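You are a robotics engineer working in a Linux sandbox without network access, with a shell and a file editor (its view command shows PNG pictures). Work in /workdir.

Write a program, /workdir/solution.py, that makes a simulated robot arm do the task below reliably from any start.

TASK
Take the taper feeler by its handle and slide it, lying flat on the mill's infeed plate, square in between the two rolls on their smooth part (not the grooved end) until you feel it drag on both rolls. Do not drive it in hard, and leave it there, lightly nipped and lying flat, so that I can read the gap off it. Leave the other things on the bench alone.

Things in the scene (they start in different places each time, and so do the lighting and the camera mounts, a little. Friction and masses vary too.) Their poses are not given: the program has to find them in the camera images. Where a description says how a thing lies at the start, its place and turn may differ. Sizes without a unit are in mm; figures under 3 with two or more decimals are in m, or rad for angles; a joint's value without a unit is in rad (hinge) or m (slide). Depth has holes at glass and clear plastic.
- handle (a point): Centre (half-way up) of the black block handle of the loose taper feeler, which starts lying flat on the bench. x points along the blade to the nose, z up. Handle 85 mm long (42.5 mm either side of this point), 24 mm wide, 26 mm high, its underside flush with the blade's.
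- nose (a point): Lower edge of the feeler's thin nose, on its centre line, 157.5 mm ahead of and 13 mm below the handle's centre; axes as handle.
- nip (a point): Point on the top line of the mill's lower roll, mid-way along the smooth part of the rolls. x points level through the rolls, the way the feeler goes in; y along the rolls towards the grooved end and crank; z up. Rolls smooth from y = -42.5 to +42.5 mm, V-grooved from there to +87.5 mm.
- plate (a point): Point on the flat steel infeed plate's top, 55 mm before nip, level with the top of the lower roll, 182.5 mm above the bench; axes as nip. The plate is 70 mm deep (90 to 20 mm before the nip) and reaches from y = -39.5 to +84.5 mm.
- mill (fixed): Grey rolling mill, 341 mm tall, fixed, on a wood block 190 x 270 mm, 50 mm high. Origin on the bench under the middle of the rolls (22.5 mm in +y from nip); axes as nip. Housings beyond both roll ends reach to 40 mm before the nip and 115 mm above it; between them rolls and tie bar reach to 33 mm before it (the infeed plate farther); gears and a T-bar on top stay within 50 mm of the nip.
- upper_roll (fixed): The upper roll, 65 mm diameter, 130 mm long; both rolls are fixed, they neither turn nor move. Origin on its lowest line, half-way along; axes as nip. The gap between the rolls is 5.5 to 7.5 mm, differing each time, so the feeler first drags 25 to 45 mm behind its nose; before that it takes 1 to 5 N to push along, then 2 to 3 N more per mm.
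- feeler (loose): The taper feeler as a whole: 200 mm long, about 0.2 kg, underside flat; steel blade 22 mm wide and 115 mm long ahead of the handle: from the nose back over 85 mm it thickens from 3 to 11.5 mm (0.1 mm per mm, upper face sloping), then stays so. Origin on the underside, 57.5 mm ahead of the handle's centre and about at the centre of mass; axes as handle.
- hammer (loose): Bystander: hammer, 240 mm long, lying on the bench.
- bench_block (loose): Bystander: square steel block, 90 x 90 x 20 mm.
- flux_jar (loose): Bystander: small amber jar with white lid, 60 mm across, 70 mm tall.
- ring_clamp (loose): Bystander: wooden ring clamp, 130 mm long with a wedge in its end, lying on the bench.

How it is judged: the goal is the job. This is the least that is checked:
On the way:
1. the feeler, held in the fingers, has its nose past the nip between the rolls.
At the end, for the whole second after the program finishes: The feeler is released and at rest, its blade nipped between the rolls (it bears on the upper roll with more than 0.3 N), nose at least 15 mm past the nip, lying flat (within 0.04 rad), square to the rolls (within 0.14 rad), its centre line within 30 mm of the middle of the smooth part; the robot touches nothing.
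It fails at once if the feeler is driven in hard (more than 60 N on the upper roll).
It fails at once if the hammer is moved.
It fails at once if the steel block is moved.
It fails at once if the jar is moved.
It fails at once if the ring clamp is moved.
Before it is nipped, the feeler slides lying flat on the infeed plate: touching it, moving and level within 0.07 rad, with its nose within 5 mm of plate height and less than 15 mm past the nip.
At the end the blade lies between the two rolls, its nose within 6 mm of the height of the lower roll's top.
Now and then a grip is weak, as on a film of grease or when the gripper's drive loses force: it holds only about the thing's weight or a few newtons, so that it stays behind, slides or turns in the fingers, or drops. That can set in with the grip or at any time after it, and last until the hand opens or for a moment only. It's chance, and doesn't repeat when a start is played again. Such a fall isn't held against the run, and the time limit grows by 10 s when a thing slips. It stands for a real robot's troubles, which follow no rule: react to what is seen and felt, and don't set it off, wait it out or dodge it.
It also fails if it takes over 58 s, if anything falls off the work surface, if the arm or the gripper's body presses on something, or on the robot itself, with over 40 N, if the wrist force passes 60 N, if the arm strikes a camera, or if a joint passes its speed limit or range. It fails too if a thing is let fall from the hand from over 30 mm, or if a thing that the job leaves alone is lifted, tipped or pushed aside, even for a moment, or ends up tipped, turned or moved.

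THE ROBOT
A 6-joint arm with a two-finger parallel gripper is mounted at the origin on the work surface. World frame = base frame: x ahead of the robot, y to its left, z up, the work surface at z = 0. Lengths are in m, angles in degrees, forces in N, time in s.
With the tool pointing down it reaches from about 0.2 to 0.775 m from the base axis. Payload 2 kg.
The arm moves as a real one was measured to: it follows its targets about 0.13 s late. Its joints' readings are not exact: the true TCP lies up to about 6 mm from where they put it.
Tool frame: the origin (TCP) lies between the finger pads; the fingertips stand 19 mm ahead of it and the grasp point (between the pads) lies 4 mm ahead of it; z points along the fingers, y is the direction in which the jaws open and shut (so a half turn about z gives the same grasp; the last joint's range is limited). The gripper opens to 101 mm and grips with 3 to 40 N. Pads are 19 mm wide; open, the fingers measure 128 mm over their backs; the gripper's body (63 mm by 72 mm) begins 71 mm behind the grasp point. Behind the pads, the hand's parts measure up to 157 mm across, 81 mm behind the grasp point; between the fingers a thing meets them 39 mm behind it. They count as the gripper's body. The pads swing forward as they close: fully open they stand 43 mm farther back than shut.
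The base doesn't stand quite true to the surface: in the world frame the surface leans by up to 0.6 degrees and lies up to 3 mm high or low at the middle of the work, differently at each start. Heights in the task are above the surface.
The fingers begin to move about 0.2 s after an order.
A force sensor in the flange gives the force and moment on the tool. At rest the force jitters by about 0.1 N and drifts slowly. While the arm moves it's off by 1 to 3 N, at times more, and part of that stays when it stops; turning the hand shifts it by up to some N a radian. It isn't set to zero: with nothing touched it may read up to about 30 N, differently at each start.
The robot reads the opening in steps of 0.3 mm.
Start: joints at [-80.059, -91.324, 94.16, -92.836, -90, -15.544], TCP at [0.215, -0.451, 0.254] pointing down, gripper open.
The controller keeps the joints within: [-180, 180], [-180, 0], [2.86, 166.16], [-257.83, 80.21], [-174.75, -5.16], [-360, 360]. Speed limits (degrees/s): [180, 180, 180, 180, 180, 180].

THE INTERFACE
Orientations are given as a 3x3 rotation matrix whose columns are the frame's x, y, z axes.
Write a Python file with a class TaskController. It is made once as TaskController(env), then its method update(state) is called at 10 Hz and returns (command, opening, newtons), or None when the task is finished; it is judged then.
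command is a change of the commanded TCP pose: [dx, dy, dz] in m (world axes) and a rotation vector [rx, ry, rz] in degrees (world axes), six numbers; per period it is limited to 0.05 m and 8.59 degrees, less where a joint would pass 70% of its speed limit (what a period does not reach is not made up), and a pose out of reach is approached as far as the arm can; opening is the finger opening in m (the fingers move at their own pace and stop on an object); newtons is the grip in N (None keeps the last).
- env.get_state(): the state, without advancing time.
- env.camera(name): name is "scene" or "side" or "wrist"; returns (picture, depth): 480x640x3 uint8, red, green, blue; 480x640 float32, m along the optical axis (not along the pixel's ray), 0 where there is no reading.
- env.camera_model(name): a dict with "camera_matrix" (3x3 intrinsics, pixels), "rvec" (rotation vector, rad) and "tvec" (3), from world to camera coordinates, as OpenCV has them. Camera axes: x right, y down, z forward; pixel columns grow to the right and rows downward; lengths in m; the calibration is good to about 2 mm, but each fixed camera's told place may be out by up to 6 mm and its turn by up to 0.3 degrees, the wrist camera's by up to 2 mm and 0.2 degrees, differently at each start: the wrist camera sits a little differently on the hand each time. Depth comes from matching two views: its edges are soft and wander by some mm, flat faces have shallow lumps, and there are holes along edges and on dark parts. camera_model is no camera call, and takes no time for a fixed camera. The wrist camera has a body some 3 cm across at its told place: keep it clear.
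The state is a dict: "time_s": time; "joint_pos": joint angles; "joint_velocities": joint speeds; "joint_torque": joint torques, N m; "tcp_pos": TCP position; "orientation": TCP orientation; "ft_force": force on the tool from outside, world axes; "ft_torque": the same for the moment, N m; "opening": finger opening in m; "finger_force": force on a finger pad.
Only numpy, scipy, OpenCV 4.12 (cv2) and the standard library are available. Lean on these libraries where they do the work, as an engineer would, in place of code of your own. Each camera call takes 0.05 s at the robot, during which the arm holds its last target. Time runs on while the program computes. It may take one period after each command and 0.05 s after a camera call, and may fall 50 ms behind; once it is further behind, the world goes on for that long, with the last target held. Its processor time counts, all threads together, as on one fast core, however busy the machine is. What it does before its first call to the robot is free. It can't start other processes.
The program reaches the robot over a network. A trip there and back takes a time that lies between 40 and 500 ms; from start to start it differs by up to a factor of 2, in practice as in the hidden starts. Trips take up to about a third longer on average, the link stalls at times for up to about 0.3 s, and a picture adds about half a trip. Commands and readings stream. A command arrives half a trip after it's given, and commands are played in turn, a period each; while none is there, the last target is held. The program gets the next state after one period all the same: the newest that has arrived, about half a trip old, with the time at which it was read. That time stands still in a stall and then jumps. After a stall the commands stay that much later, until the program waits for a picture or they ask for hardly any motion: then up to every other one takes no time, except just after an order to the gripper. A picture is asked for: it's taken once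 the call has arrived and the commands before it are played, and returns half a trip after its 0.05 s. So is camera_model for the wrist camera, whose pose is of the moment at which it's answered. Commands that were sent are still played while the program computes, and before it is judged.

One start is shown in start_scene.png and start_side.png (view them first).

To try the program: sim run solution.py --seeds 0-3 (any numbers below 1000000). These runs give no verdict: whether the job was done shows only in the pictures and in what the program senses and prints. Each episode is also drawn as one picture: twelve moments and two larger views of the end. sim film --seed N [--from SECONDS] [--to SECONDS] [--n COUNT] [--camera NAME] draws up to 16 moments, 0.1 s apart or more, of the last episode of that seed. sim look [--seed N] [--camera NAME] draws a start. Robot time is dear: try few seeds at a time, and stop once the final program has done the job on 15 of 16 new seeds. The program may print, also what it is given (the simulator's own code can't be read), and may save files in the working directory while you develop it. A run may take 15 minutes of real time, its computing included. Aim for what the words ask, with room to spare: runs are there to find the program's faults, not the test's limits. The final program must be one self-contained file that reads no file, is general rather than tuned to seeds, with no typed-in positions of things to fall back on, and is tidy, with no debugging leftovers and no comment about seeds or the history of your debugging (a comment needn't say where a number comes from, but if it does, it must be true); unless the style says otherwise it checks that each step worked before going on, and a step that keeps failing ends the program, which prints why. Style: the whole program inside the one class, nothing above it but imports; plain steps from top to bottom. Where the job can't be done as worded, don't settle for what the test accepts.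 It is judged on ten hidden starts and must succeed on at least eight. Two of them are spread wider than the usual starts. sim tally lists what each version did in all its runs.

View /workdir/start_scene.png

View /workdir/start_side.png

```bash
cd /workdir; ls -la; sim --help; sim run --help; sim film --help; sim look --help; nproc; python3 -c "import numpy, scipy, cv2; print(numpy.__version__, scipy.__version__, cv2.__version__)"; python3 -c "import matplotlib"
```

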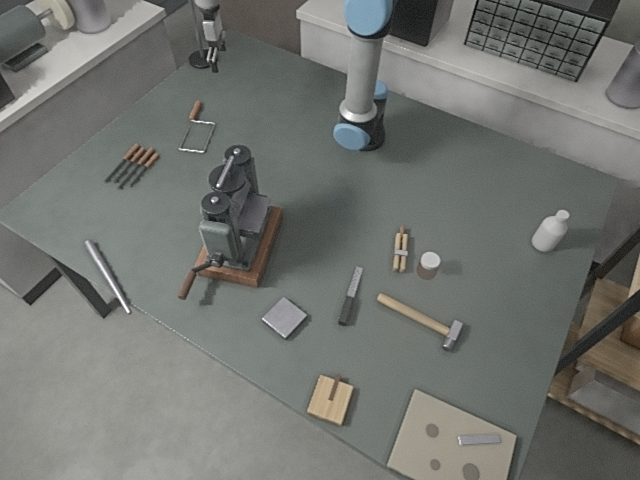

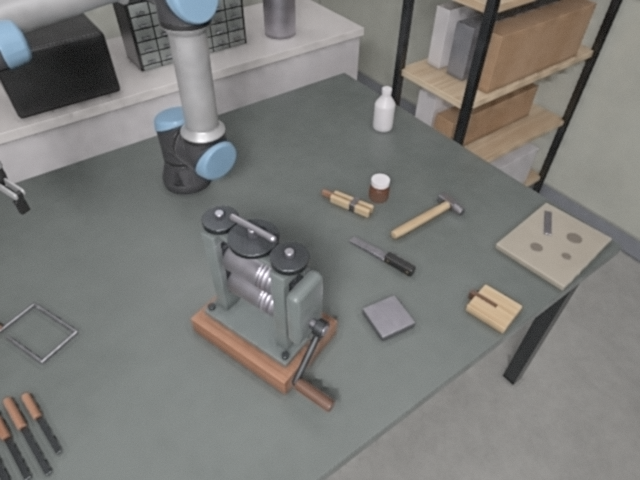

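```text
total 800
drwxr-xr-x  3 agent agent   4096 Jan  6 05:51 .
drwxr-xr-x 23 root  root    4096 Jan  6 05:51 ..
drwxr-xr-x  2 agent agent   4096 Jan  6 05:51 pics
-rw-r--r--  1 agent agent 424726 Jan  1  1970 start_scene.png
-rw-r--r--  1 agent agent 378758 Jan  1  1970 start_side.png
usage: sim [-h] {run,look,film,tally} ...

positional arguments:
  {run,look,film,tally}

options:
  -h, --help            show this help message and exit
usage: sim run [-h] [--seeds SEEDS] [--film] program

positional arguments:
  program

options:
  -h, --help     show this help message and exit
  --seeds SEEDS
  --film
usage: sim film [-h] [--seed SEED] [--from START] [--to STOP] [--n N]
                [--camera CAMERA]

options:
  -h, --help       show this help message and exit
  --seed SEED
  --from START
  --to STOP
  --n N
  --camera CAMERA
usage: sim look [-h] [--seed SEED] [--camera CAMERA]

options:
  -h, --help       show this help message and exit
  --seed SEED
  --camera CAMERA
4
2.3.5 1.16.1 4.12.0
Traceback (most recent call last):
  File "<string>", line 1, in <module>
    import matplotlib
ModuleNotFoundError: No module named 'matplotlib'
```

```bash
cd /workdir; for s in 1 2 3 4 5 6; do sim look --seed $s; done; sim look --seed 0 --camera wrist; ls pics; sim tally
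```

```text
picture: /workdir/pics/look_1.png
picture: /workdir/pics/look_2.png
picture: /workdir/pics/look_3.png
picture: /workdir/pics/look_4.png
picture: /workdir/pics/look_5.png
picture: /workdir/pics/look_6.png
picture: /workdir/pics/look_7.png
look_1.png
look_2.png
look_3.png
look_4.png
look_5.png
look_6.png
look_7.png
no runs yet
```

```bash
cd /workdir; python3 -c "
import cv2,numpy as np
I=[cv2.imread(f'pics/look_{i}.png') for i in range(1,8)]
print([i.shape for i in I])
cv2.imwrite('m.png',np.vstack([np.hstack(I[:3]),np.hstack(I[3:6])]))"
```

View /workdir/m.png

View /workdir/pics/look_7.png

```text
[(480, 640, 3), (480, 640, 3), (480, 640, 3), (480, 640, 3), (480, 640, 3), (480, 640, 3), (480, 640, 3)]
```

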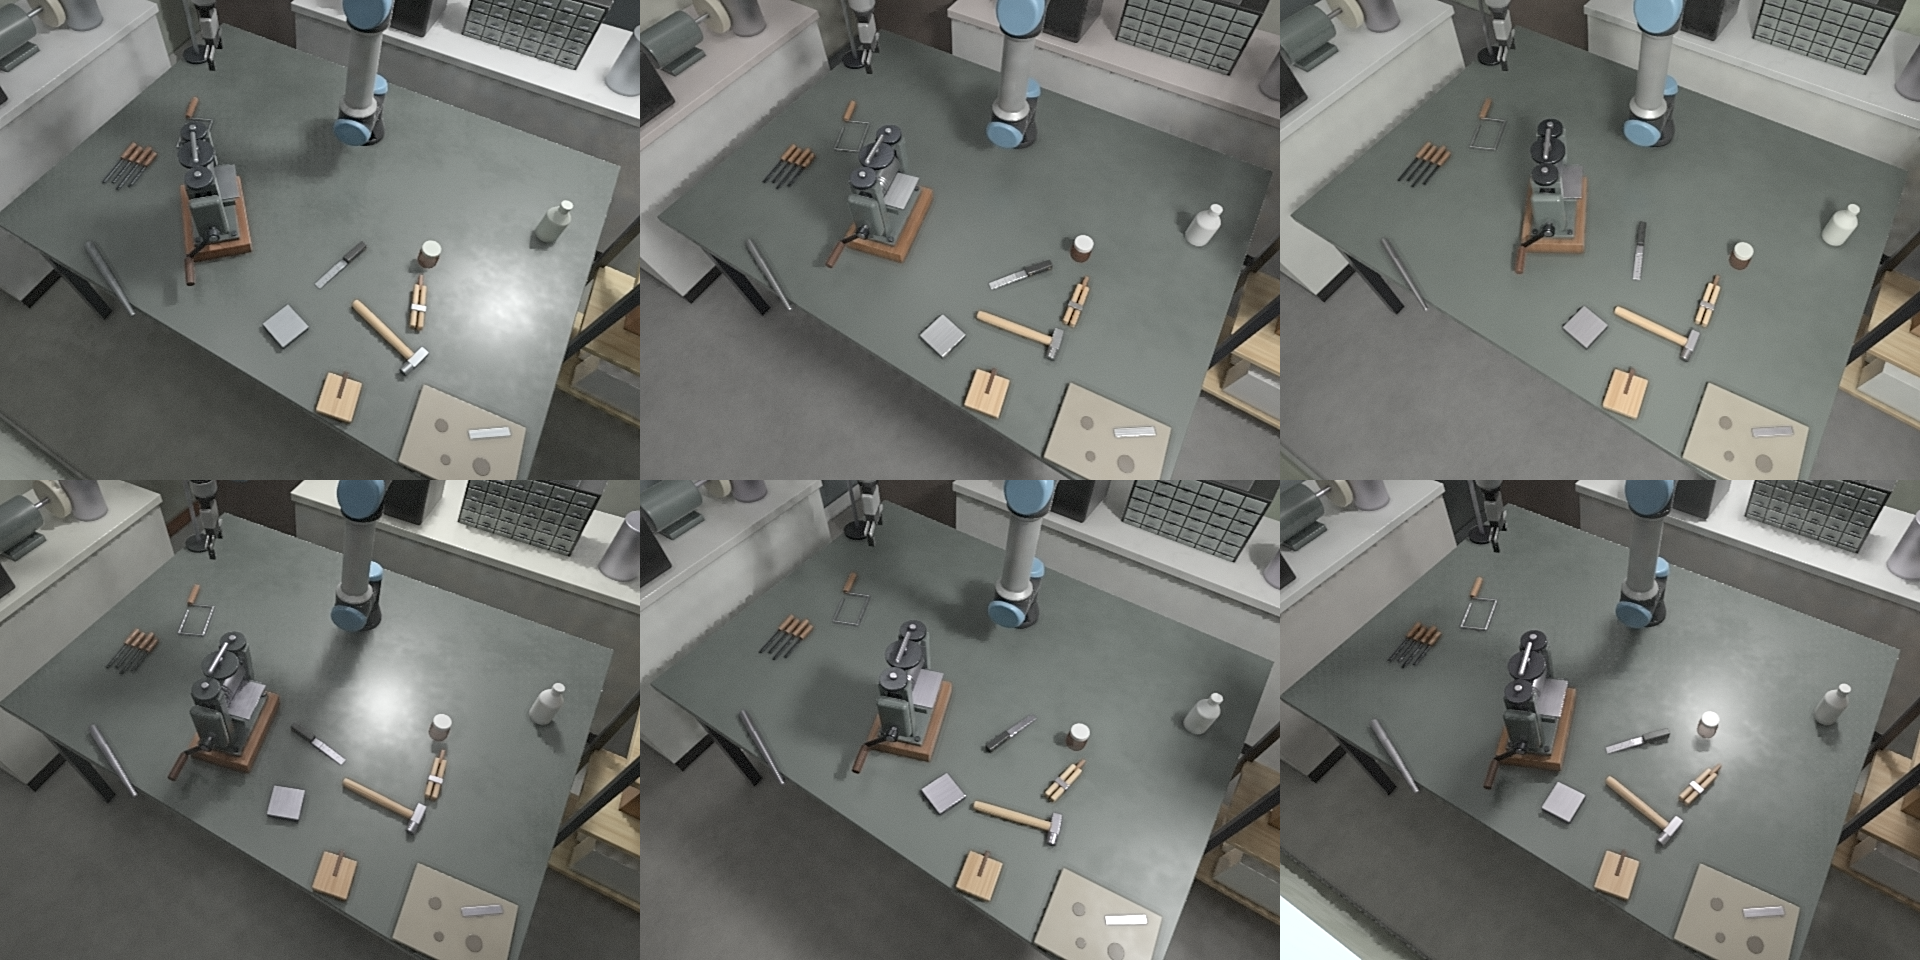

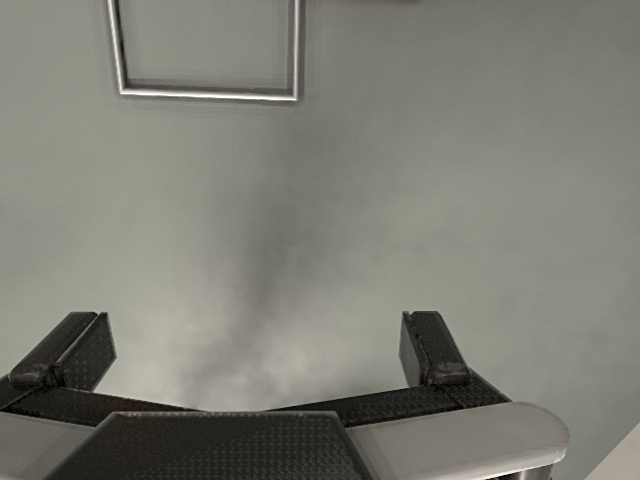

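```bash
cd /workdir; mkdir -p data; cat > probe.py <<'E'
import numpy as np, pickle, time, os
class TaskController:
    def __init__(s, env):
        s.env=env
    def update(s, st):
        d={'state':st}
        for c in ('scene','side','wrist'):
            d[c]=(*s.env.camera(c), s.env.camera_model(c))
            print(c, s.env.get_state()['time_s'], d[c][2])
        print(st)
        n=len(os.listdir('/workdir/data'))
        pickle.dump(d,open(f'/workdir/data/p{os.getpid()}_{time.time():.0f}.pkl','wb'))
        return None
E
sim run probe.py --seeds 0-3; ls data
```

```text
seed 0: ran (1.72 s)
  peaks (forces smoothed over 0.04 s; joint_speed as a share of its limit): {'wrist_N': 0.03, 'joint_speed': 0.0}
  printed:
    scene 0.0917 {'camera_matrix': array([[473.22749319,   0.        , 316.94412148],
           [  0.        , 473.22749319, 240.685473  ],
           [  0.        ,   0.        ,   1.        ]]), 'rvec': array([ 1.33462271,  2.424269  , -0.70717432]), 'tvec': array([ 0.19502743, -0.39077874,  1.76104639])}
    side 0.2083 {'camera_matrix': array([[479.16797113,   0.        , 321.26839595],
           [  0.        , 479.16797113, 238.72918755],
           [  0.        ,   0.        ,   1.        ]]), 'rvec': array([ 2.13918805,  1.05336068, -0.42664187]), 'tvec': array([-0.44778461, -0.18335594,  1.50545403])}
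    wrist 0.4083 {'camera_matrix': array([[432.80881567,   0.        , 316.84189228],
           [  0.        , 432.80881567, 246.33949866],
           [  0.        ,   0.        ,   1.        ]]), 'rvec': array([-0.6632057 ,  2.92877807,  0.57083222]), 'tvec': array([-0.02284232,  0.38724369,  0.59828287])}
    {'time_s': 0.0, 'joint_pos': array([-80.060997  , -91.32443052,  94.16263425, -92.835664  ,
           -90.00021046, -15.54824109]), 'joint_velocities': array([ 0.02004392,  0.00237537, -0.0177962 , -0.04302188, -0.00893931,
           -0.00904289]), 'joint_torque': array([-9.05929313e-02, -2.14134690e+01, -2.25063181e+01, -2.40755445e+00,
           -5.22016503e-03,  5.16594212e-03]), 'tcp_pos': array([ 0.21512593, -0.45132472,  0.25397486]), 'orientation': array([[ 4.30310141e-01, -9.02681108e-01, -1.12688674e-05],
           [-9.02681107e-01, -4.30310141e-01,  4.30275471e-05],
           [-4.36892618e-05, -8.34299621e-06, -9.99999999e-01]]), 'ft_force': array([ 2.8857843 ,  5.39542174, -9.02769515]), 'ft_torque': array([ 0.16804085, -0.0143241 ,  0.04660506]), 'finger_force': 0.0, 'opening': 0.10079999999999999}
seed 1: ran (1.72 s)
  peaks (forces smoothed over 0.04 s; joint_speed as a share of its limit): {'wrist_N': 0.02, 'joint_speed': 0.0}
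  printed:
    scene 0.1 {'camera_matrix': array([[473.22749319,   0.        , 316.94412148],
           [  0.        , 473.22749319, 240.685473  ],
           [  0.        ,   0.        ,   1.        ]]), 'rvec': array([ 1.37278129,  2.3855993 , -0.71398389]), 'tvec': array([ 0.16956303, -0.40515126,  1.73071962])}
    side 0.225 {'camera_matrix': array([[479.16797113,   0.        , 321.26839595],
           [  0.        , 479.16797113, 238.72918755],
           [  0.        ,   0.        ,   1.        ]]), 'rvec': array([ 2.17519033,  1.01178223, -0.45457339]), 'tvec': array([-0.46391397, -0.1621835 ,  1.50955802])}
    wrist 0.4 {'camera_matrix': array([[432.80881567,   0.        , 316.84189228],
           [  0.        , 432.80881567, 246.33949866],
           [  0.        ,   0.        ,   1.        ]]), 'rvec': array([-0.6632058 ,  2.92877804,  0.5708323 ]), 'tvec': array([-0.02284309,  0.38724383,  0.598282  ])}
    {'time_s': 0.0, 'joint_pos': array([-80.05893435, -91.32305542,  94.1605716 , -92.83772664,
           -89.99952291, -15.54342825]), 'joint_velocities': array([ 0.01443342,  0.00806374, -0.02777707,  0.00027204,  0.06557367,
            0.03686788]), 'joint_torque': array([ 1.83135463e-01, -2.16236311e+01, -2.24860164e+01, -2.39745571e+00,
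            2.47749854e-02,  1.21533157e-02]), 'tcp_pos': array([ 0.2151503 , -0.45134146,  0.25398459]), 'orientation': array([[ 4.30266812e-01, -9.02701762e-01,  8.83589930e-06],
           [-9.02701762e-01, -4.30266812e-01, -2.18055785e-06],
           [ 5.77018764e-06, -7.03796019e-06, -1.00000000e+00]]), 'ft_force': array([ 0.76173473, -5.25131363, -2.33081915]), 'ft_torque': array([0.0244936 , 0.01077179, 0.00502413]), 'finger_force': 0.0, 'opening': 0.10079999999999999}
seed 2: ran (1.81 s)
  peaks (forces smoothed over 0.04 s; joint_speed as a share of its limit): {'wrist_N': 0.03, 'joint_speed': 0.0}
  printed:
    scene 0.2083 {'camera_matrix': array([[473.22749319,   0.        , 316.94412148],
           [  0.        , 473.22749319, 240.685473  ],
           [  0.        ,   0.        ,   1.        ]]), 'rvec': array([ 1.35406519,  2.41919655, -0.72985669]), 'tvec': array([ 0.21346654, -0.40343291,  1.75775194])}
    side 0.3333 {'camera_matrix': array([[479.16797113,   0.        , 321.26839595],
           [  0.        , 479.16797113, 238.72918755],
           [  0.        ,   0.        ,   1.        ]]), 'rvec': array([ 2.17196994,  1.08823274, -0.40823149]), 'tvec': array([-0.44555573, -0.22305701,  1.51255582])}
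    wrist 0.4917 {'camera_matrix': array([[432.80881567,   0.        , 316.84189228],
           [  0.        , 432.80881567, 246.33949866],
           [  0.        ,   0.        ,   1.        ]]), 'rvec': array([-0.66320544,  2.9287781 ,  0.5708323 ]), 'tvec': array([-0.02284655,  0.38724481,  0.59828263])}
    {'time_s': 0.0, 'joint_pos': array([-80.05618415, -91.32305542,  94.16125915, -92.835664  ,
           -90.00158556, -15.54205315]), 'joint_velocities': array([-0.0212978 , -0.01170323,  0.03903894,  0.00881014,  0.03719927,
           -0.04109342]), 'joint_torque': array([-1.53529886e-01, -2.13987850e+01, -2.25097999e+01, -2.40973655e+00,
           -7.67049732e-03, -9.32513784e-03]), 'tcp_pos': array([ 0.21515817, -0.45131799,  0.25397509]), 'orientation': array([[ 4.30288477e-01, -9.02691434e-01, -3.49119430e-05],
           [-9.02691434e-01, -4.30288478e-01,  3.88822229e-05],
           [-5.01208564e-05,  1.47841394e-05, -9.99999999e-01]]), 'ft_force': array([-0.21711312, -1.91252826, -7.77598601]), 'ft_torque': array([ 0.05515536, -0.11203709,  0.02800293]), 'finger_force': 0.0, 'opening': 0.10079999999999999}
seed 3: ran (1.76 s)
  peaks (forces smoothed over 0.04 s; joint_speed as a share of its limit): {'wrist_N': 0.04, 'joint_speed': 0.0}
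  printed:
    scene 0.1083 {'camera_matrix': array([[473.22749319,   0.        , 316.94412148],
           [  0.        , 473.22749319, 240.685473  ],
           [  0.        ,   0.        ,   1.        ]]), 'rvec': array([ 1.36338841,  2.42251275, -0.71879644]), 'tvec': array([ 0.21223557, -0.40735837,  1.74859934])}
    side 0.2417 {'camera_matrix': array([[479.16797113,   0.        , 321.26839595],
           [  0.        , 479.16797113, 238.72918755],
           [  0.        ,   0.        ,   1.        ]]), 'rvec': array([ 2.15127262,  1.07642619, -0.42727218]), 'tvec': array([-0.43157246, -0.18557187,  1.48120749])}
    wrist 0.4333 {'camera_matrix': array([[432.80881567,   0.        , 316.84189228],
           [  0.        , 432.80881567, 246.33949866],
           [  0.        ,   0.        ,   1.        ]]), 'rvec': array([-0.66320548,  2.928778  ,  0.57083259]), 'tvec': array([-0.02284369,  0.38724386,  0.59828227])}
    {'time_s': 0.0, 'joint_pos': array([-80.0582468 , -91.32305542,  94.15988405, -92.83635155,
           -89.99677271, -15.5441158 ]), 'joint_velocities': array([-0.01979606,  0.01700651,  0.01630338, -0.03745131, -0.01422933,
           -0.02523703]), 'joint_torque': array([-2.37229510e-01, -2.16426366e+01, -2.24964299e+01, -2.38557654e+00,
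           -1.42655214e-02, -1.91381649e-03]), 'tcp_pos': array([ 0.21516998, -0.45133279,  0.25398809]), 'orientation': array([[ 4.30288476e-01, -9.02691433e-01,  5.40433834e-05],
           [-9.02691435e-01, -4.30288476e-01,  1.79264063e-05],
           [ 7.07223170e-06, -5.64980254e-05, -9.99999998e-01]]), 'ft_force': array([2.57941317, 0.06593059, 0.38991961]), 'ft_torque': array([-0.01305257, -0.03215624,  0.02886389]), 'finger_force': 0.0, 'opening': 0.10079999999999999}
4 run
p1288_1799214760.pkl
p1289_1799214759.pkl
p1290_1799214760.pkl
p1291_1799214759.pkl
```

```bash
cd /workdir; cat > u.py <<'E'
import numpy as np, cv2, pickle, glob
np.set_printoptions(precision=4, suppress=True, linewidth=160)
def cloud(d,m):
    K=m['camera_matrix'];R=cv2.Rodrigues(np.array(m['rvec']))[0];t=np.array(m['tvec']).ravel()
    v,u=np.mgrid[:480,:640]
    P=np.stack([(u-K[0,2])/K[0,0]*d,(v-K[1,2])/K[1,1]*d,d],-1)
    return (P-t)@R
def cm(z,a,b):
    return cv2.applyColorMap(np.clip((z-a)/(b-a)*255,0,255).astype(np.uint8),cv2.COLORMAP_TURBO)
E
python3 -c "
from u import *
for f in sorted(glob.glob('data/p*'))[:1]:
    d=pickle.load(open(f,'rb'))
    rows=[]
    for c in ('scene','side','wrist'):
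        im,dp,m=d[c]
        R=cv2.Rodrigues(m['rvec'])[0];C=-R.T@m['tvec'];print(c,C)
        P=cloud(dp,m)
        a=cm(P[...,2],-.01,.04 if c!='wrist' else .01);a[dp==0]=0
        b=cm(P[...,2],0,.36);b[dp==0]=0
        rows.append(np.hstack([im[...,::-1],a,b]))
    s=d['state'];O=s['orientation'];print(O.T@(C-s['tcp_pos']), O.T@R.T)
    cv2.imwrite('m.png',np.vstack(rows))
tops=[]
for f in sorted(glob.glob('data/p*')):
    d=pickle.load(open(f,'rb'))
    H=np.zeros((700,500))-1;
    for c in ('scene','side'):
        im,dp,m=d[c];P=cloud(dp,m)[dp>0]
        i=((P[:,1]+.7)/.002).astype(int);j=(P[:,0]/.002).astype(int);k=(i>=0)&(i<700)&(j>=0)&(j<500)
        np.maximum.at(H,(699-i[k],j[k]),P[k,2])
    tops.append(cm(H,-.01,.35))
cv2.imwrite('t.png',np.hstack(tops))
"
```

View /workdir/m.png

View /workdir/t.png

```text
scene [1.2127 0.4913 1.215 ]
side [ 1.226  -0.3777  0.9352]
wrist [ 0.231  -0.5364  0.409 ]
[ 0.0836  0.0223 -0.155 ] [[ 0.0007 -0.9268 -0.3756]
 [ 1.      0.0005  0.0006]
 [-0.0004 -0.3756  0.9268]]
```

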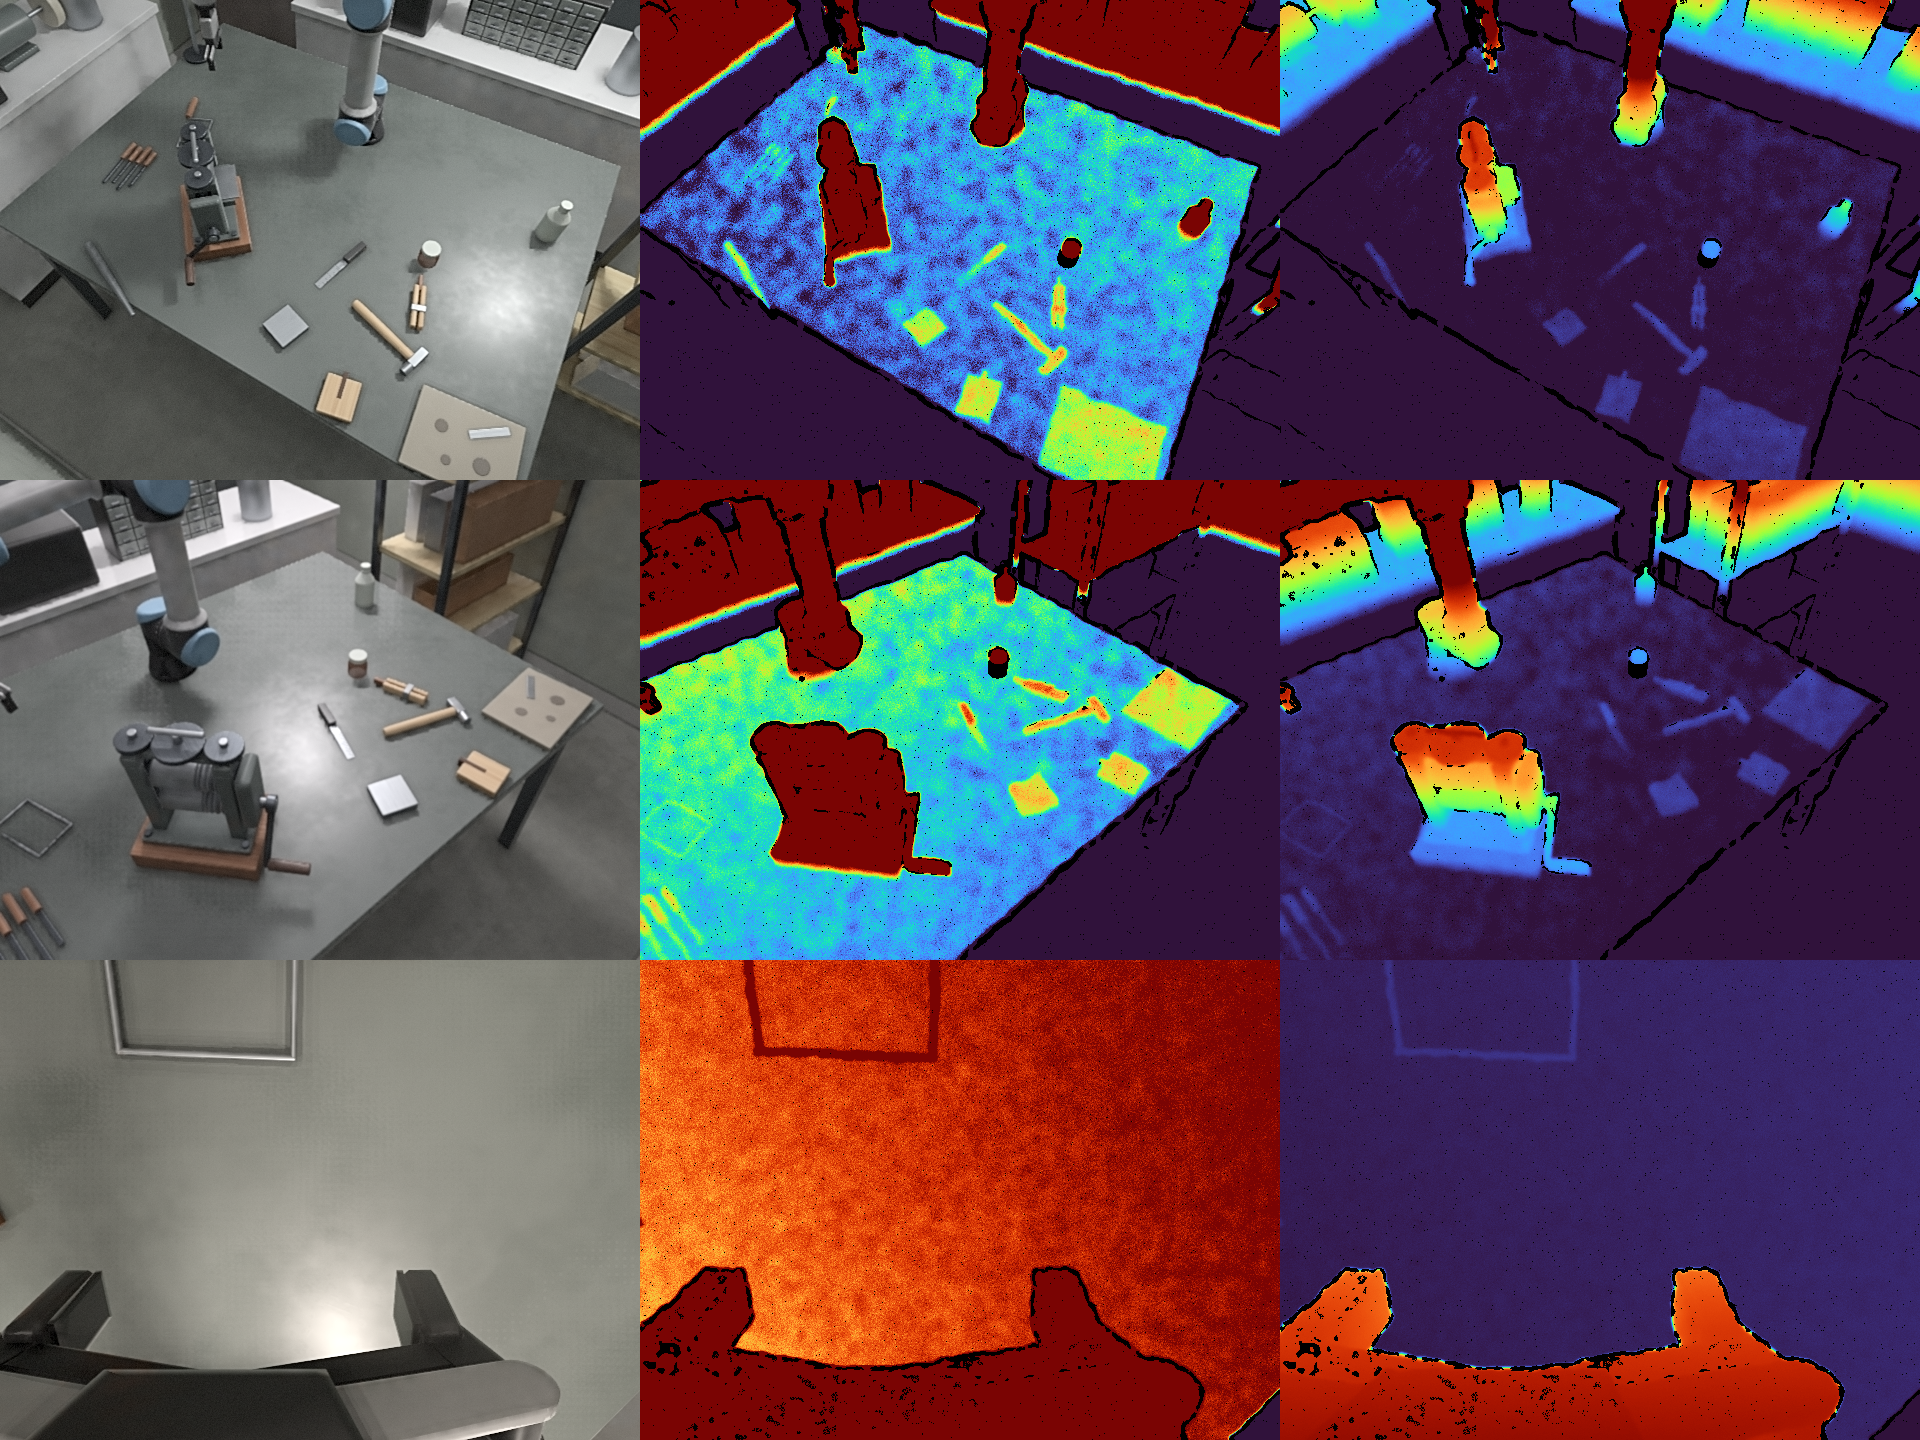

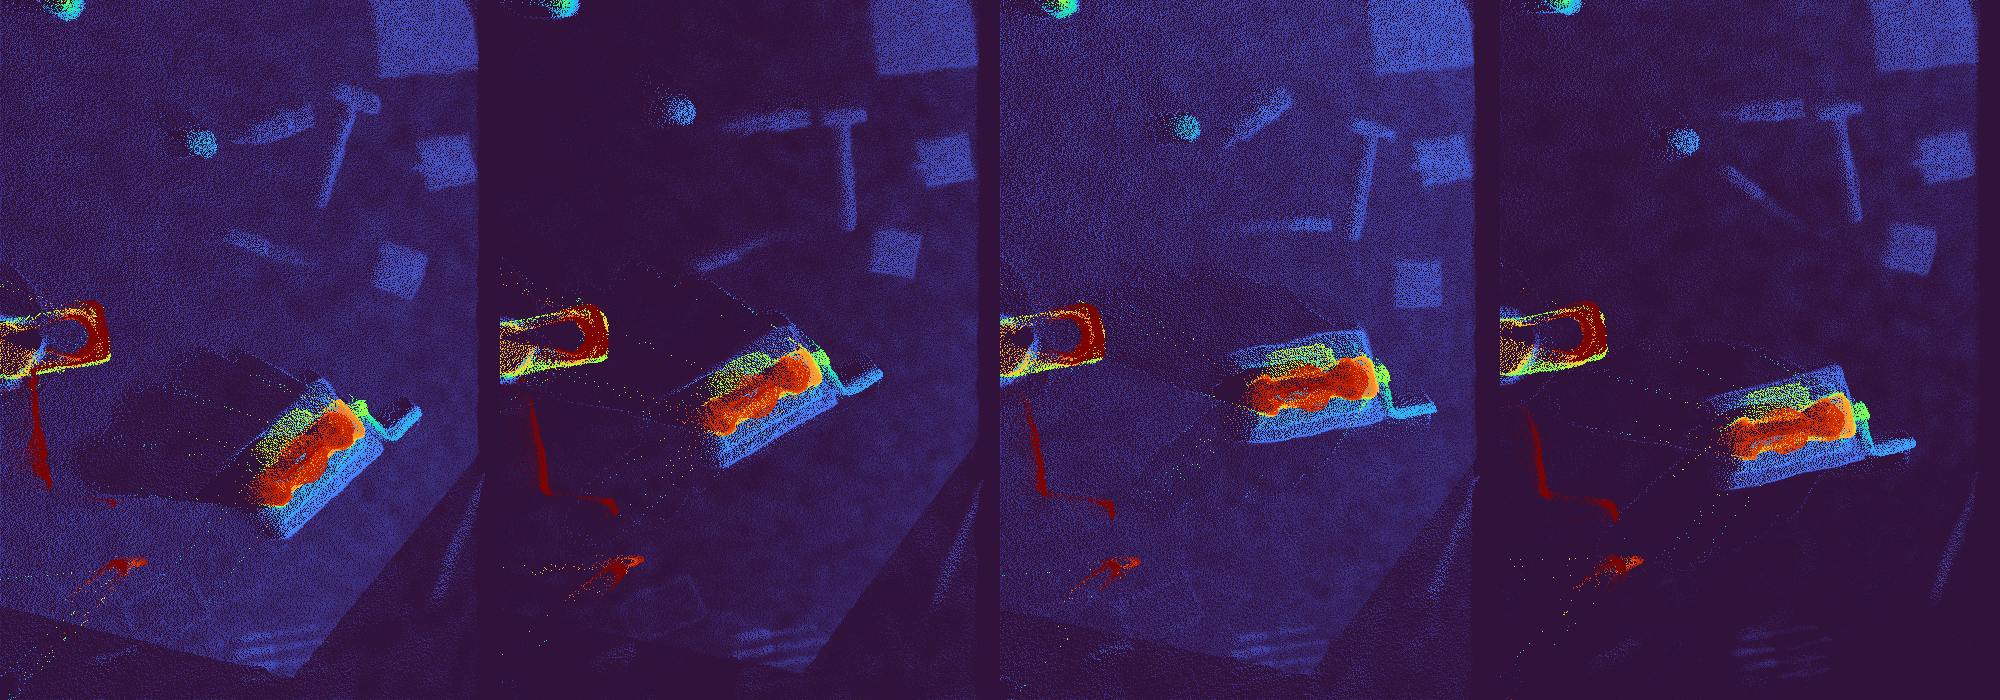

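```bash
cd /workdir; cat > c1.py <<'E'
from u import *
def plane(P):
    k=np.abs(P[:,2])<.03
    for tol in (.015,.008,.006):
        A=np.c_[P[:,:2],np.ones(len(P))]
        c=np.linalg.lstsq(A[k],P[k,2],rcond=None)[0]
        k=np.abs(P[:,2]-A@c)<tol
    return c
rows=[]
for f in sorted(glob.glob('data/p*')):
    d=pickle.load(open(f,'rb'));r=[]
    for c in ('scene','side','wrist'):
        im,dp,m=d[c];P=cloud(dp,m);ok=(dp>0)&(np.hypot(P[...,0],P[...,1])<.85)&(P[...,0]>0)
        pl=plane(P[ok][::7]);print(c,pl,pl@[.5,0,1],pl@[.2,-.45,1])
        if c=='wrist':continue
        h=P[...,2]-P[...,:2]@pl[:2]-pl[2]
        X,Y=np.meshgrid(np.arange(.2,.95,.002),np.arange(.55,-.2,-.002))
        G=np.stack([X,Y,X*pl[0]+Y*pl[1]+pl[2]+.018],-1).reshape(-1,3)
        uv=cv2.projectPoints(G,m['rvec'],m['tvec'],m['camera_matrix'],None)[0].reshape(*X.shape,2).astype(np.float32)
        h[dp==0]=0
        r+= [cv2.remap(im[...,::-1].copy(),uv,None,1),cm(cv2.remap(h.astype(np.float32),uv,None,1),-.005,.035)]
    rows.append(np.hstack(r))
cv2.imwrite('m.png',np.vstack(rows))
E
python3 c1.py
```

View /workdir/m.png

```text
scene [-0.0069  0.0021  0.0022] -0.0012742753761314442 -0.00016508407818928037
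side [-0.0103 -0.0013  0.01  ] 0.004836598599858015 0.008509198513331758
wrist [-0.0053 -0.0081  0.0054] 0.0027681327382797203 0.00798583531548428
scene [ 0.0112  0.0007 -0.0154] -0.009758002971932335 -0.013424497318586942
side [ 0.0108 -0.0024 -0.0111] -0.005691946384124331 -0.007856034219755424
wrist [ 0.0136 -0.0042 -0.0072] -0.00034973484602937414 -0.002547147245140482
scene [-0.005   0.0085  0.0083] 0.005765030613747602 0.0034274590964371247
side [-0.0049  0.0087  0.0052] 0.0027993477676353687 0.00036241072651402566
wrist [ 0.0046 -0.0013  0.0028] 0.005160376136592421 0.004338130841880368
scene [ 0.003   0.0119 -0.0087] -0.007176161788356648 -0.01342313296069196
side [ 0.0068  0.0088 -0.0135] -0.010081110469547327 -0.016056932188626923
wrist [ 0.0029 -0.0023 -0.0021] -0.0006508074374736196 -0.00048451088182059534
```

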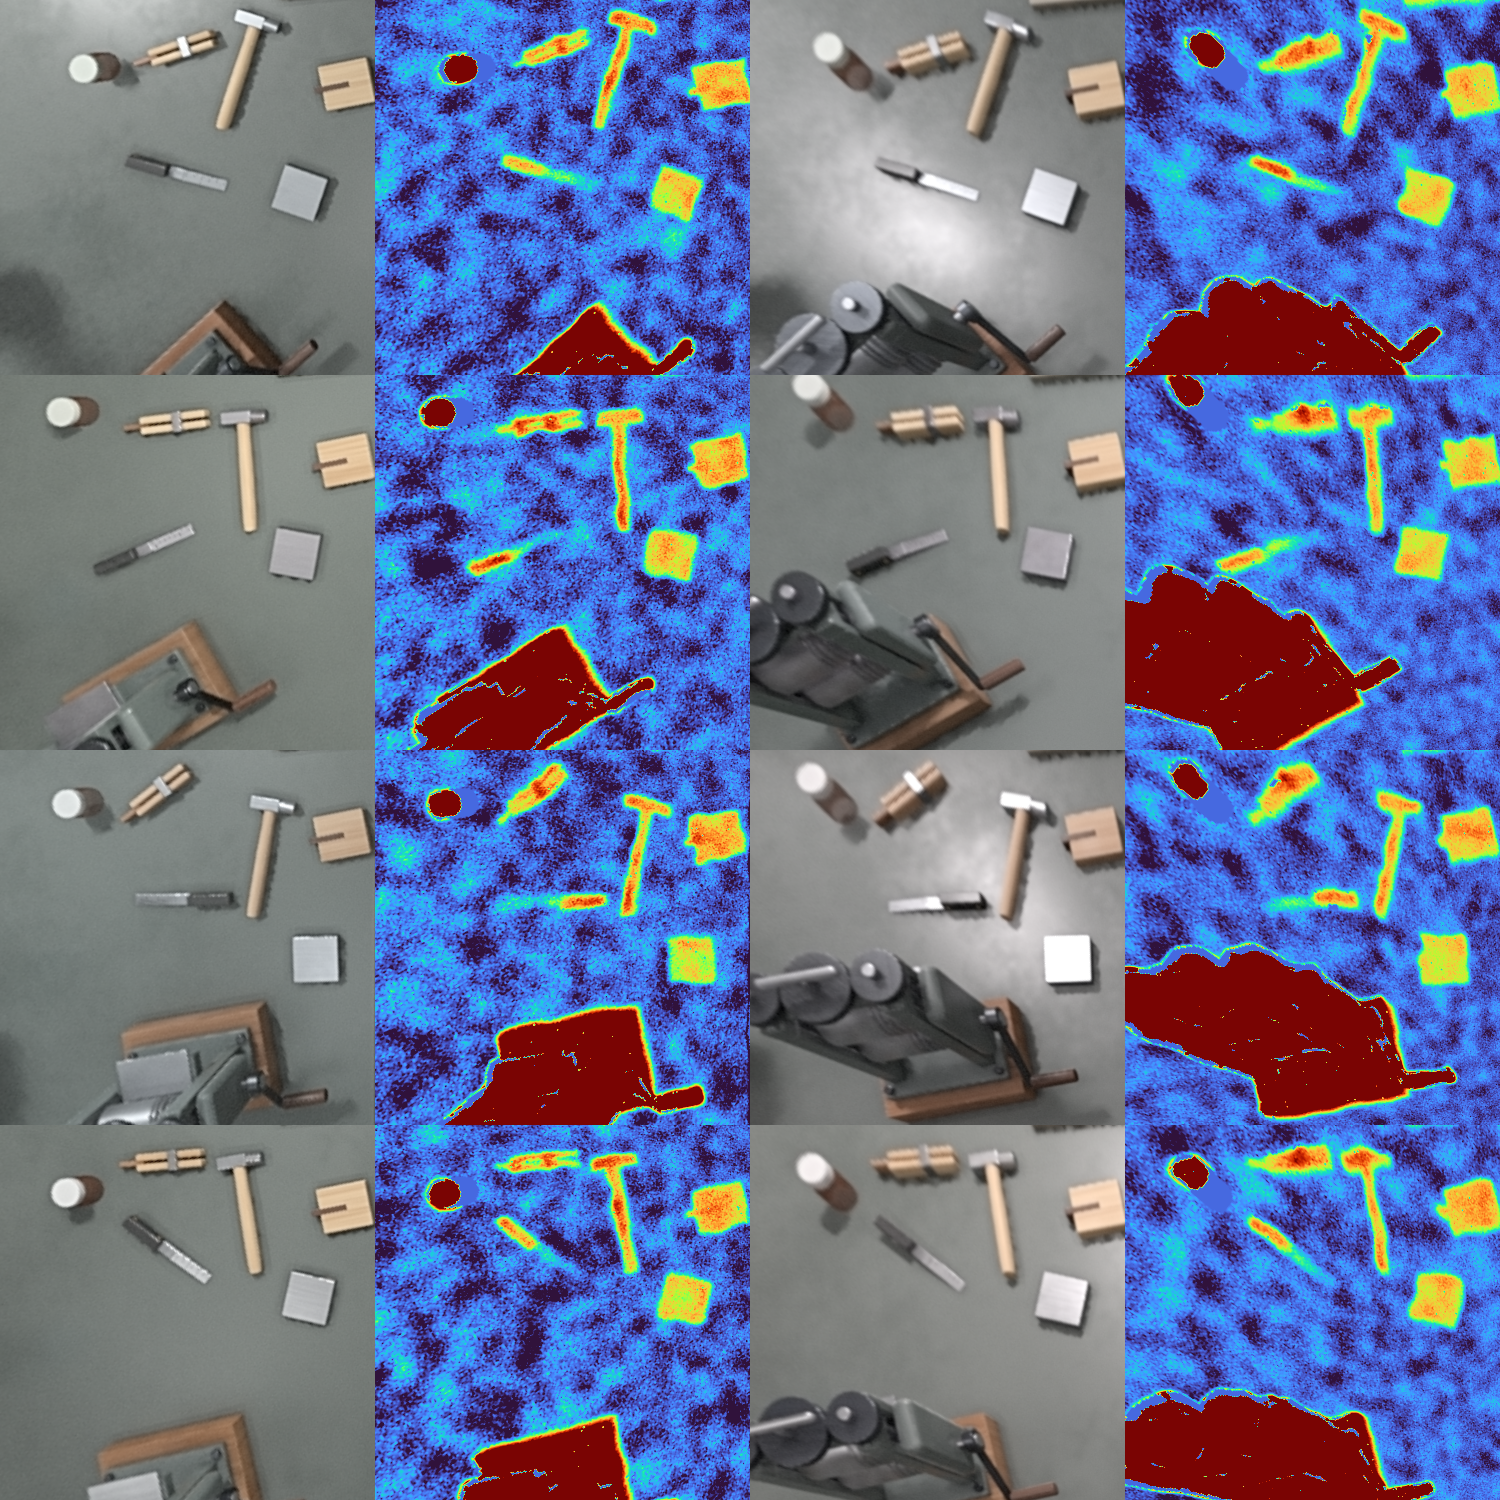

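```bash
cd /workdir; cat > core.py <<'E'
import cv2
import numpy as np
from scipy import ndimage
from scipy.spatial.transform import Rotation


class TaskController:
    TILT = 22.0
    def __init__(self, env):
        self.env = env
        self.state = env.get_state()
        x = self.state["orientation"][:, 0]
        self.pose = np.r_[self.state["tcp_pos"], np.degrees(np.arctan2(x[1], x[0])), 0.0, 0.0]
        self.opening, self.newtons = 0.06, 40.0
        self.steps = self.job()

    def update(self, state):
        self.state = state
        try:
            return next(self.steps), self.opening, self.newtons
        except StopIteration:
            return None

    @staticmethod
    def turn(heading, pitch=0.0, roll=0.0):
        return Rotation.from_euler("ZXY", [heading, roll, -pitch], degrees=True).as_matrix()

    def tool(self, pose):
        return self.turn(*pose[3:]) @ np.diag([1.0, -1.0, -1.0])

    def step_to(self, pose):
        spin = Rotation.from_matrix(self.tool(pose) @ self.tool(self.pose).T).as_rotvec(degrees=True)
        command = np.r_[pose[:3] - self.pose[:3], spin]
        self.pose = np.array(pose, float)
        return command

    def wait(self, seconds):
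        for _ in range(round(seconds * 10)):
            yield np.zeros(6)

    def move(self, *poses, speed=0.3, spin=70.0):
        path = np.array([self.pose, *poses])
        legs = np.diff(path, axis=0)
        times = np.maximum(np.linalg.norm(legs[:, :3], axis=1) / speed, np.linalg.norm(legs[:, 3:], axis=1) / spin)
        times = np.r_[0, np.cumsum(times + 1e-6)]
        n = int(np.ceil(times[-1] * 10))
        at = np.linspace(0, times[-1], n + 1)
        track = np.column_stack([np.interp(at, times, c) for c in path.T])
        track = ndimage.uniform_filter1d(np.pad(track, ((2, 2), (0, 0)), "edge"), 5, axis=0, mode="nearest")
        for pose in track[1:]:
            yield self.step_to(pose)

    def look(self, name):
        picture, depth = self.env.camera(name)
        return self.view(picture, depth, self.env.camera_model(name))

    def view(self, picture, depth, model):
        K, R, t = model["camera_matrix"], cv2.Rodrigues(np.asarray(model["rvec"]))[0], np.ravel(model["tvec"])
        v, u = np.mgrid[:480, :640].astype(np.float32)
        depth = np.where(depth > 0, depth, np.nan)
        points = np.dstack([(u - K[0, 2]) / K[0, 0] * depth, (v - K[1, 2]) / K[1, 1] * depth, depth])
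        points = (points - t) @ R
        some = points[::6, ::6].reshape(-1, 3)
        some = some[(np.abs(some[:, 2]) < 0.03) & (np.hypot(some[:, 0], some[:, 1]) < 0.85)]
        bench = self.fit_plane(some, (0.015, 0.008, 0.005))
        height = points[..., 2] - points[..., :2] @ bench[:2] - bench[2]
        return dict(picture=picture, points=points, height=height, bench=bench, project=K @ np.c_[R, t])

    @staticmethod
    def fit_plane(points, tolerances):
        A, z = np.c_[points[:, :2], np.ones(len(points))], points[:, 2]
        plane = np.array([0, 0, np.median(z)])
        for tolerance in tolerances:
            near = np.abs(z - A @ plane) < tolerance
            plane = np.linalg.lstsq(A[near], z[near], rcond=None)[0]
        return plane

    def find_mill(self, views):
        cloud = np.vstack([np.c_[v["points"][..., :2].reshape(-1, 2), v["height"].ravel()] for v in views])
        cloud = cloud[(cloud[:, 2] > 0.03) & (np.abs(cloud[:, :2]).max(axis=1) < 1.0)]
        top = cloud[(cloud[:, 2] > 0.30) & (cloud[:, 2] < 0.35), :2]
        cell = ((top + 1.0) / 0.01).astype(int)
        grid = np.zeros((200, 200))
        np.add.at(grid, tuple(cell.T), 1)
        labels, count = ndimage.label(grid >= 4)
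        best = (0, None)
        for label in range(1, count + 1):
            cells = np.argwhere(labels == label) * 0.01 - 0.995
            if not 60 < len(cells) < 400:
                continue
            centre = cells.mean(axis=0)
            across = np.linalg.svd(cells - centre, full_matrices=False)[2][1]
            for ahead in (across, -across):
                heading = np.degrees(np.arctan2(ahead[1], ahead[0]))
                x, y, z = ((cloud - np.r_[centre, 0]) @ self.turn(heading)).T
                plate = (np.abs(x + 0.075) < 0.02) & (np.abs(y) < 0.06) & (np.abs(z - 0.1825) < 0.012)
                crank = (np.abs(x) < 0.12) & (np.abs(y - 0.21) < 0.06) & (z < 0.2)
                block = (np.abs(x) < 0.095) & (np.abs(y) < 0.135) & (np.abs(z - 0.05) < 0.012)
                score = min(plate.sum() + crank.sum(), block.sum())
                if score > best[0]:
                    best = (score, np.r_[centre - 0.0225 * self.turn(heading)[:2, 1], 0.1825, heading])
        return best

    @staticmethod
    def thickness(x):
        return np.where(x < 0.0425, 0.026, np.minimum(0.0115, 0.003 + 0.1 * (0.1575 - x)))

    def find_feeler(self, view, near=None):
        x = np.r_[np.linspace(-0.035, 0.035, 8), np.linspace(0.052, 0.15, 10)]
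        model = [(a, b, c) for a, c in zip(x, self.thickness(x)) for b in (-0.005, 0.005)]
        model += [(a, b, 0) for a in x[::2] for b in (-0.028, 0.028)] + [(-0.06, -0.005, 0), (-0.06, 0.005, 0), (0.175, 0, 0)]
        model = np.array(model)
        hsv = cv2.cvtColor(cv2.blur(view["picture"], (3, 3)), cv2.COLOR_RGB2HSV)
        wood = (hsv[..., 1] > 55) & (hsv[..., 2] > 70)
        height = np.where(wood, 1.0, view["height"])
        spots = view["points"][(height > 0.016) & (height < 0.034)][:, :2]
        spots = spots[np.abs(np.hypot(*spots.T) - 0.52) < 0.3]
        if near is not None:
            spots = spots[np.linalg.norm(spots - near, axis=1) < 0.06]
        if not len(spots):
            return None
        spots = np.unique(np.round(spots / 0.008), axis=0) * 0.008

        def misfit(poses):
            c, s = np.cos(np.radians(poses[:, 2:])), np.sin(np.radians(poses[:, 2:]))
            x = poses[:, :1] + c * model[:, 0] - s * model[:, 1]
            y = poses[:, 1:2] + s * model[:, 0] + c * model[:, 1]
            z = view["bench"][0] * x + view["bench"][1] * y + view["bench"][2] + model[:, 2]
            u, v, w = (p[0] * x + p[1] * y + p[2] * z + p[3] for p in view["project"])
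            seen = height[np.clip(v / w + 0.5, 0, 479).astype(int), np.clip(u / w + 0.5, 0, 639).astype(int)]
            return np.nan_to_num(np.minimum(np.abs(seen - model[:, 2]), 0.015), nan=0.007).mean(axis=1)

        poses = np.array([(*spot, heading) for spot in spots for heading in range(0, 360, 12)])
        poses = poses[np.argsort(misfit(poses))[:30]]
        nudges = np.mgrid[-2:3, -2:3, -3:4].reshape(3, -1).T * [0.002, 0.002, 2.0]
        poses = (poses[:, None] + nudges).reshape(-1, 3)
        misfits = misfit(poses)
        b = poses[misfits.argmin()]
        o = np.linalg.norm(poses[:, :2] - b[:2], axis=1) > .05
        return b, misfits.min(), misfits[o].min() if o.any() else None
    def job(self):
        yield
E
cat > c2.py <<'E'
from u import *
import time
from core import TaskController as T
t=T.__new__(T)
for f in sorted(glob.glob('data/p*')):
    d=pickle.load(open(f,'rb'))
    t0=time.process_time();V=[t.view(*d[c]) for c in ('scene','side')];t1=time.process_time()
    print(t.find_mill(V));t2=time.process_time()
    for v in V: print(t.find_feeler(v))
    print(t1-t0,t2-t1,time.process_time()-t2)
E
OMP_NUM_THREADS=1 python3 c2.py
```

```text
(np.int64(1583), array([  0.5946,  -0.233 ,   0.1825, -47.2519]))
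(array([  0.5  ,   0.222, 342.   ]), np.float64(0.0028546744577128366), np.float64(0.004844993065651684))
(array([  0.496,   0.212, 342.   ]), np.float64(0.0023814171527948846), np.float64(0.004820106114775565))
0.109566406 0.09128658299999992 0.4575334860000001
(np.int64(1510), array([  0.4913,  -0.1029,   0.1825, -60.0387]))
(array([ 0.434,  0.174, 24.   ]), np.float64(0.0031704729343125767), np.float64(0.004707823421495695))
(array([ 0.446,  0.178, 24.   ]), np.float64(0.0039375445742448525), np.float64(0.004965504743296179))
0.035807652000000134 0.07052955299999986 0.3200519740000001
(np.int64(1631), array([  0.5974,  -0.0801,   0.1825, -80.39  ]))
(array([  0.616,   0.246, 184.   ]), np.float64(0.002542590579208462), None)
(array([  0.618,   0.25 , 180.   ]), np.float64(0.0028821557460153484), None)
0.027985625000000125 0.07570849800000001 0.3699029169999999
(np.int64(1666), array([  0.5524,  -0.1648,   0.1825, -76.6774]))
(array([  0.48,   0.34, 322.  ]), np.float64(0.0035597826835450774), np.float64(0.004090291522348006))
(array([  0.496,   0.328, 320.   ]), np.float64(0.0025902811666628734), np.float64(0.0047957779245979175))
0.03607827200000013 0.07814908899999962 0.3201880540000004
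```

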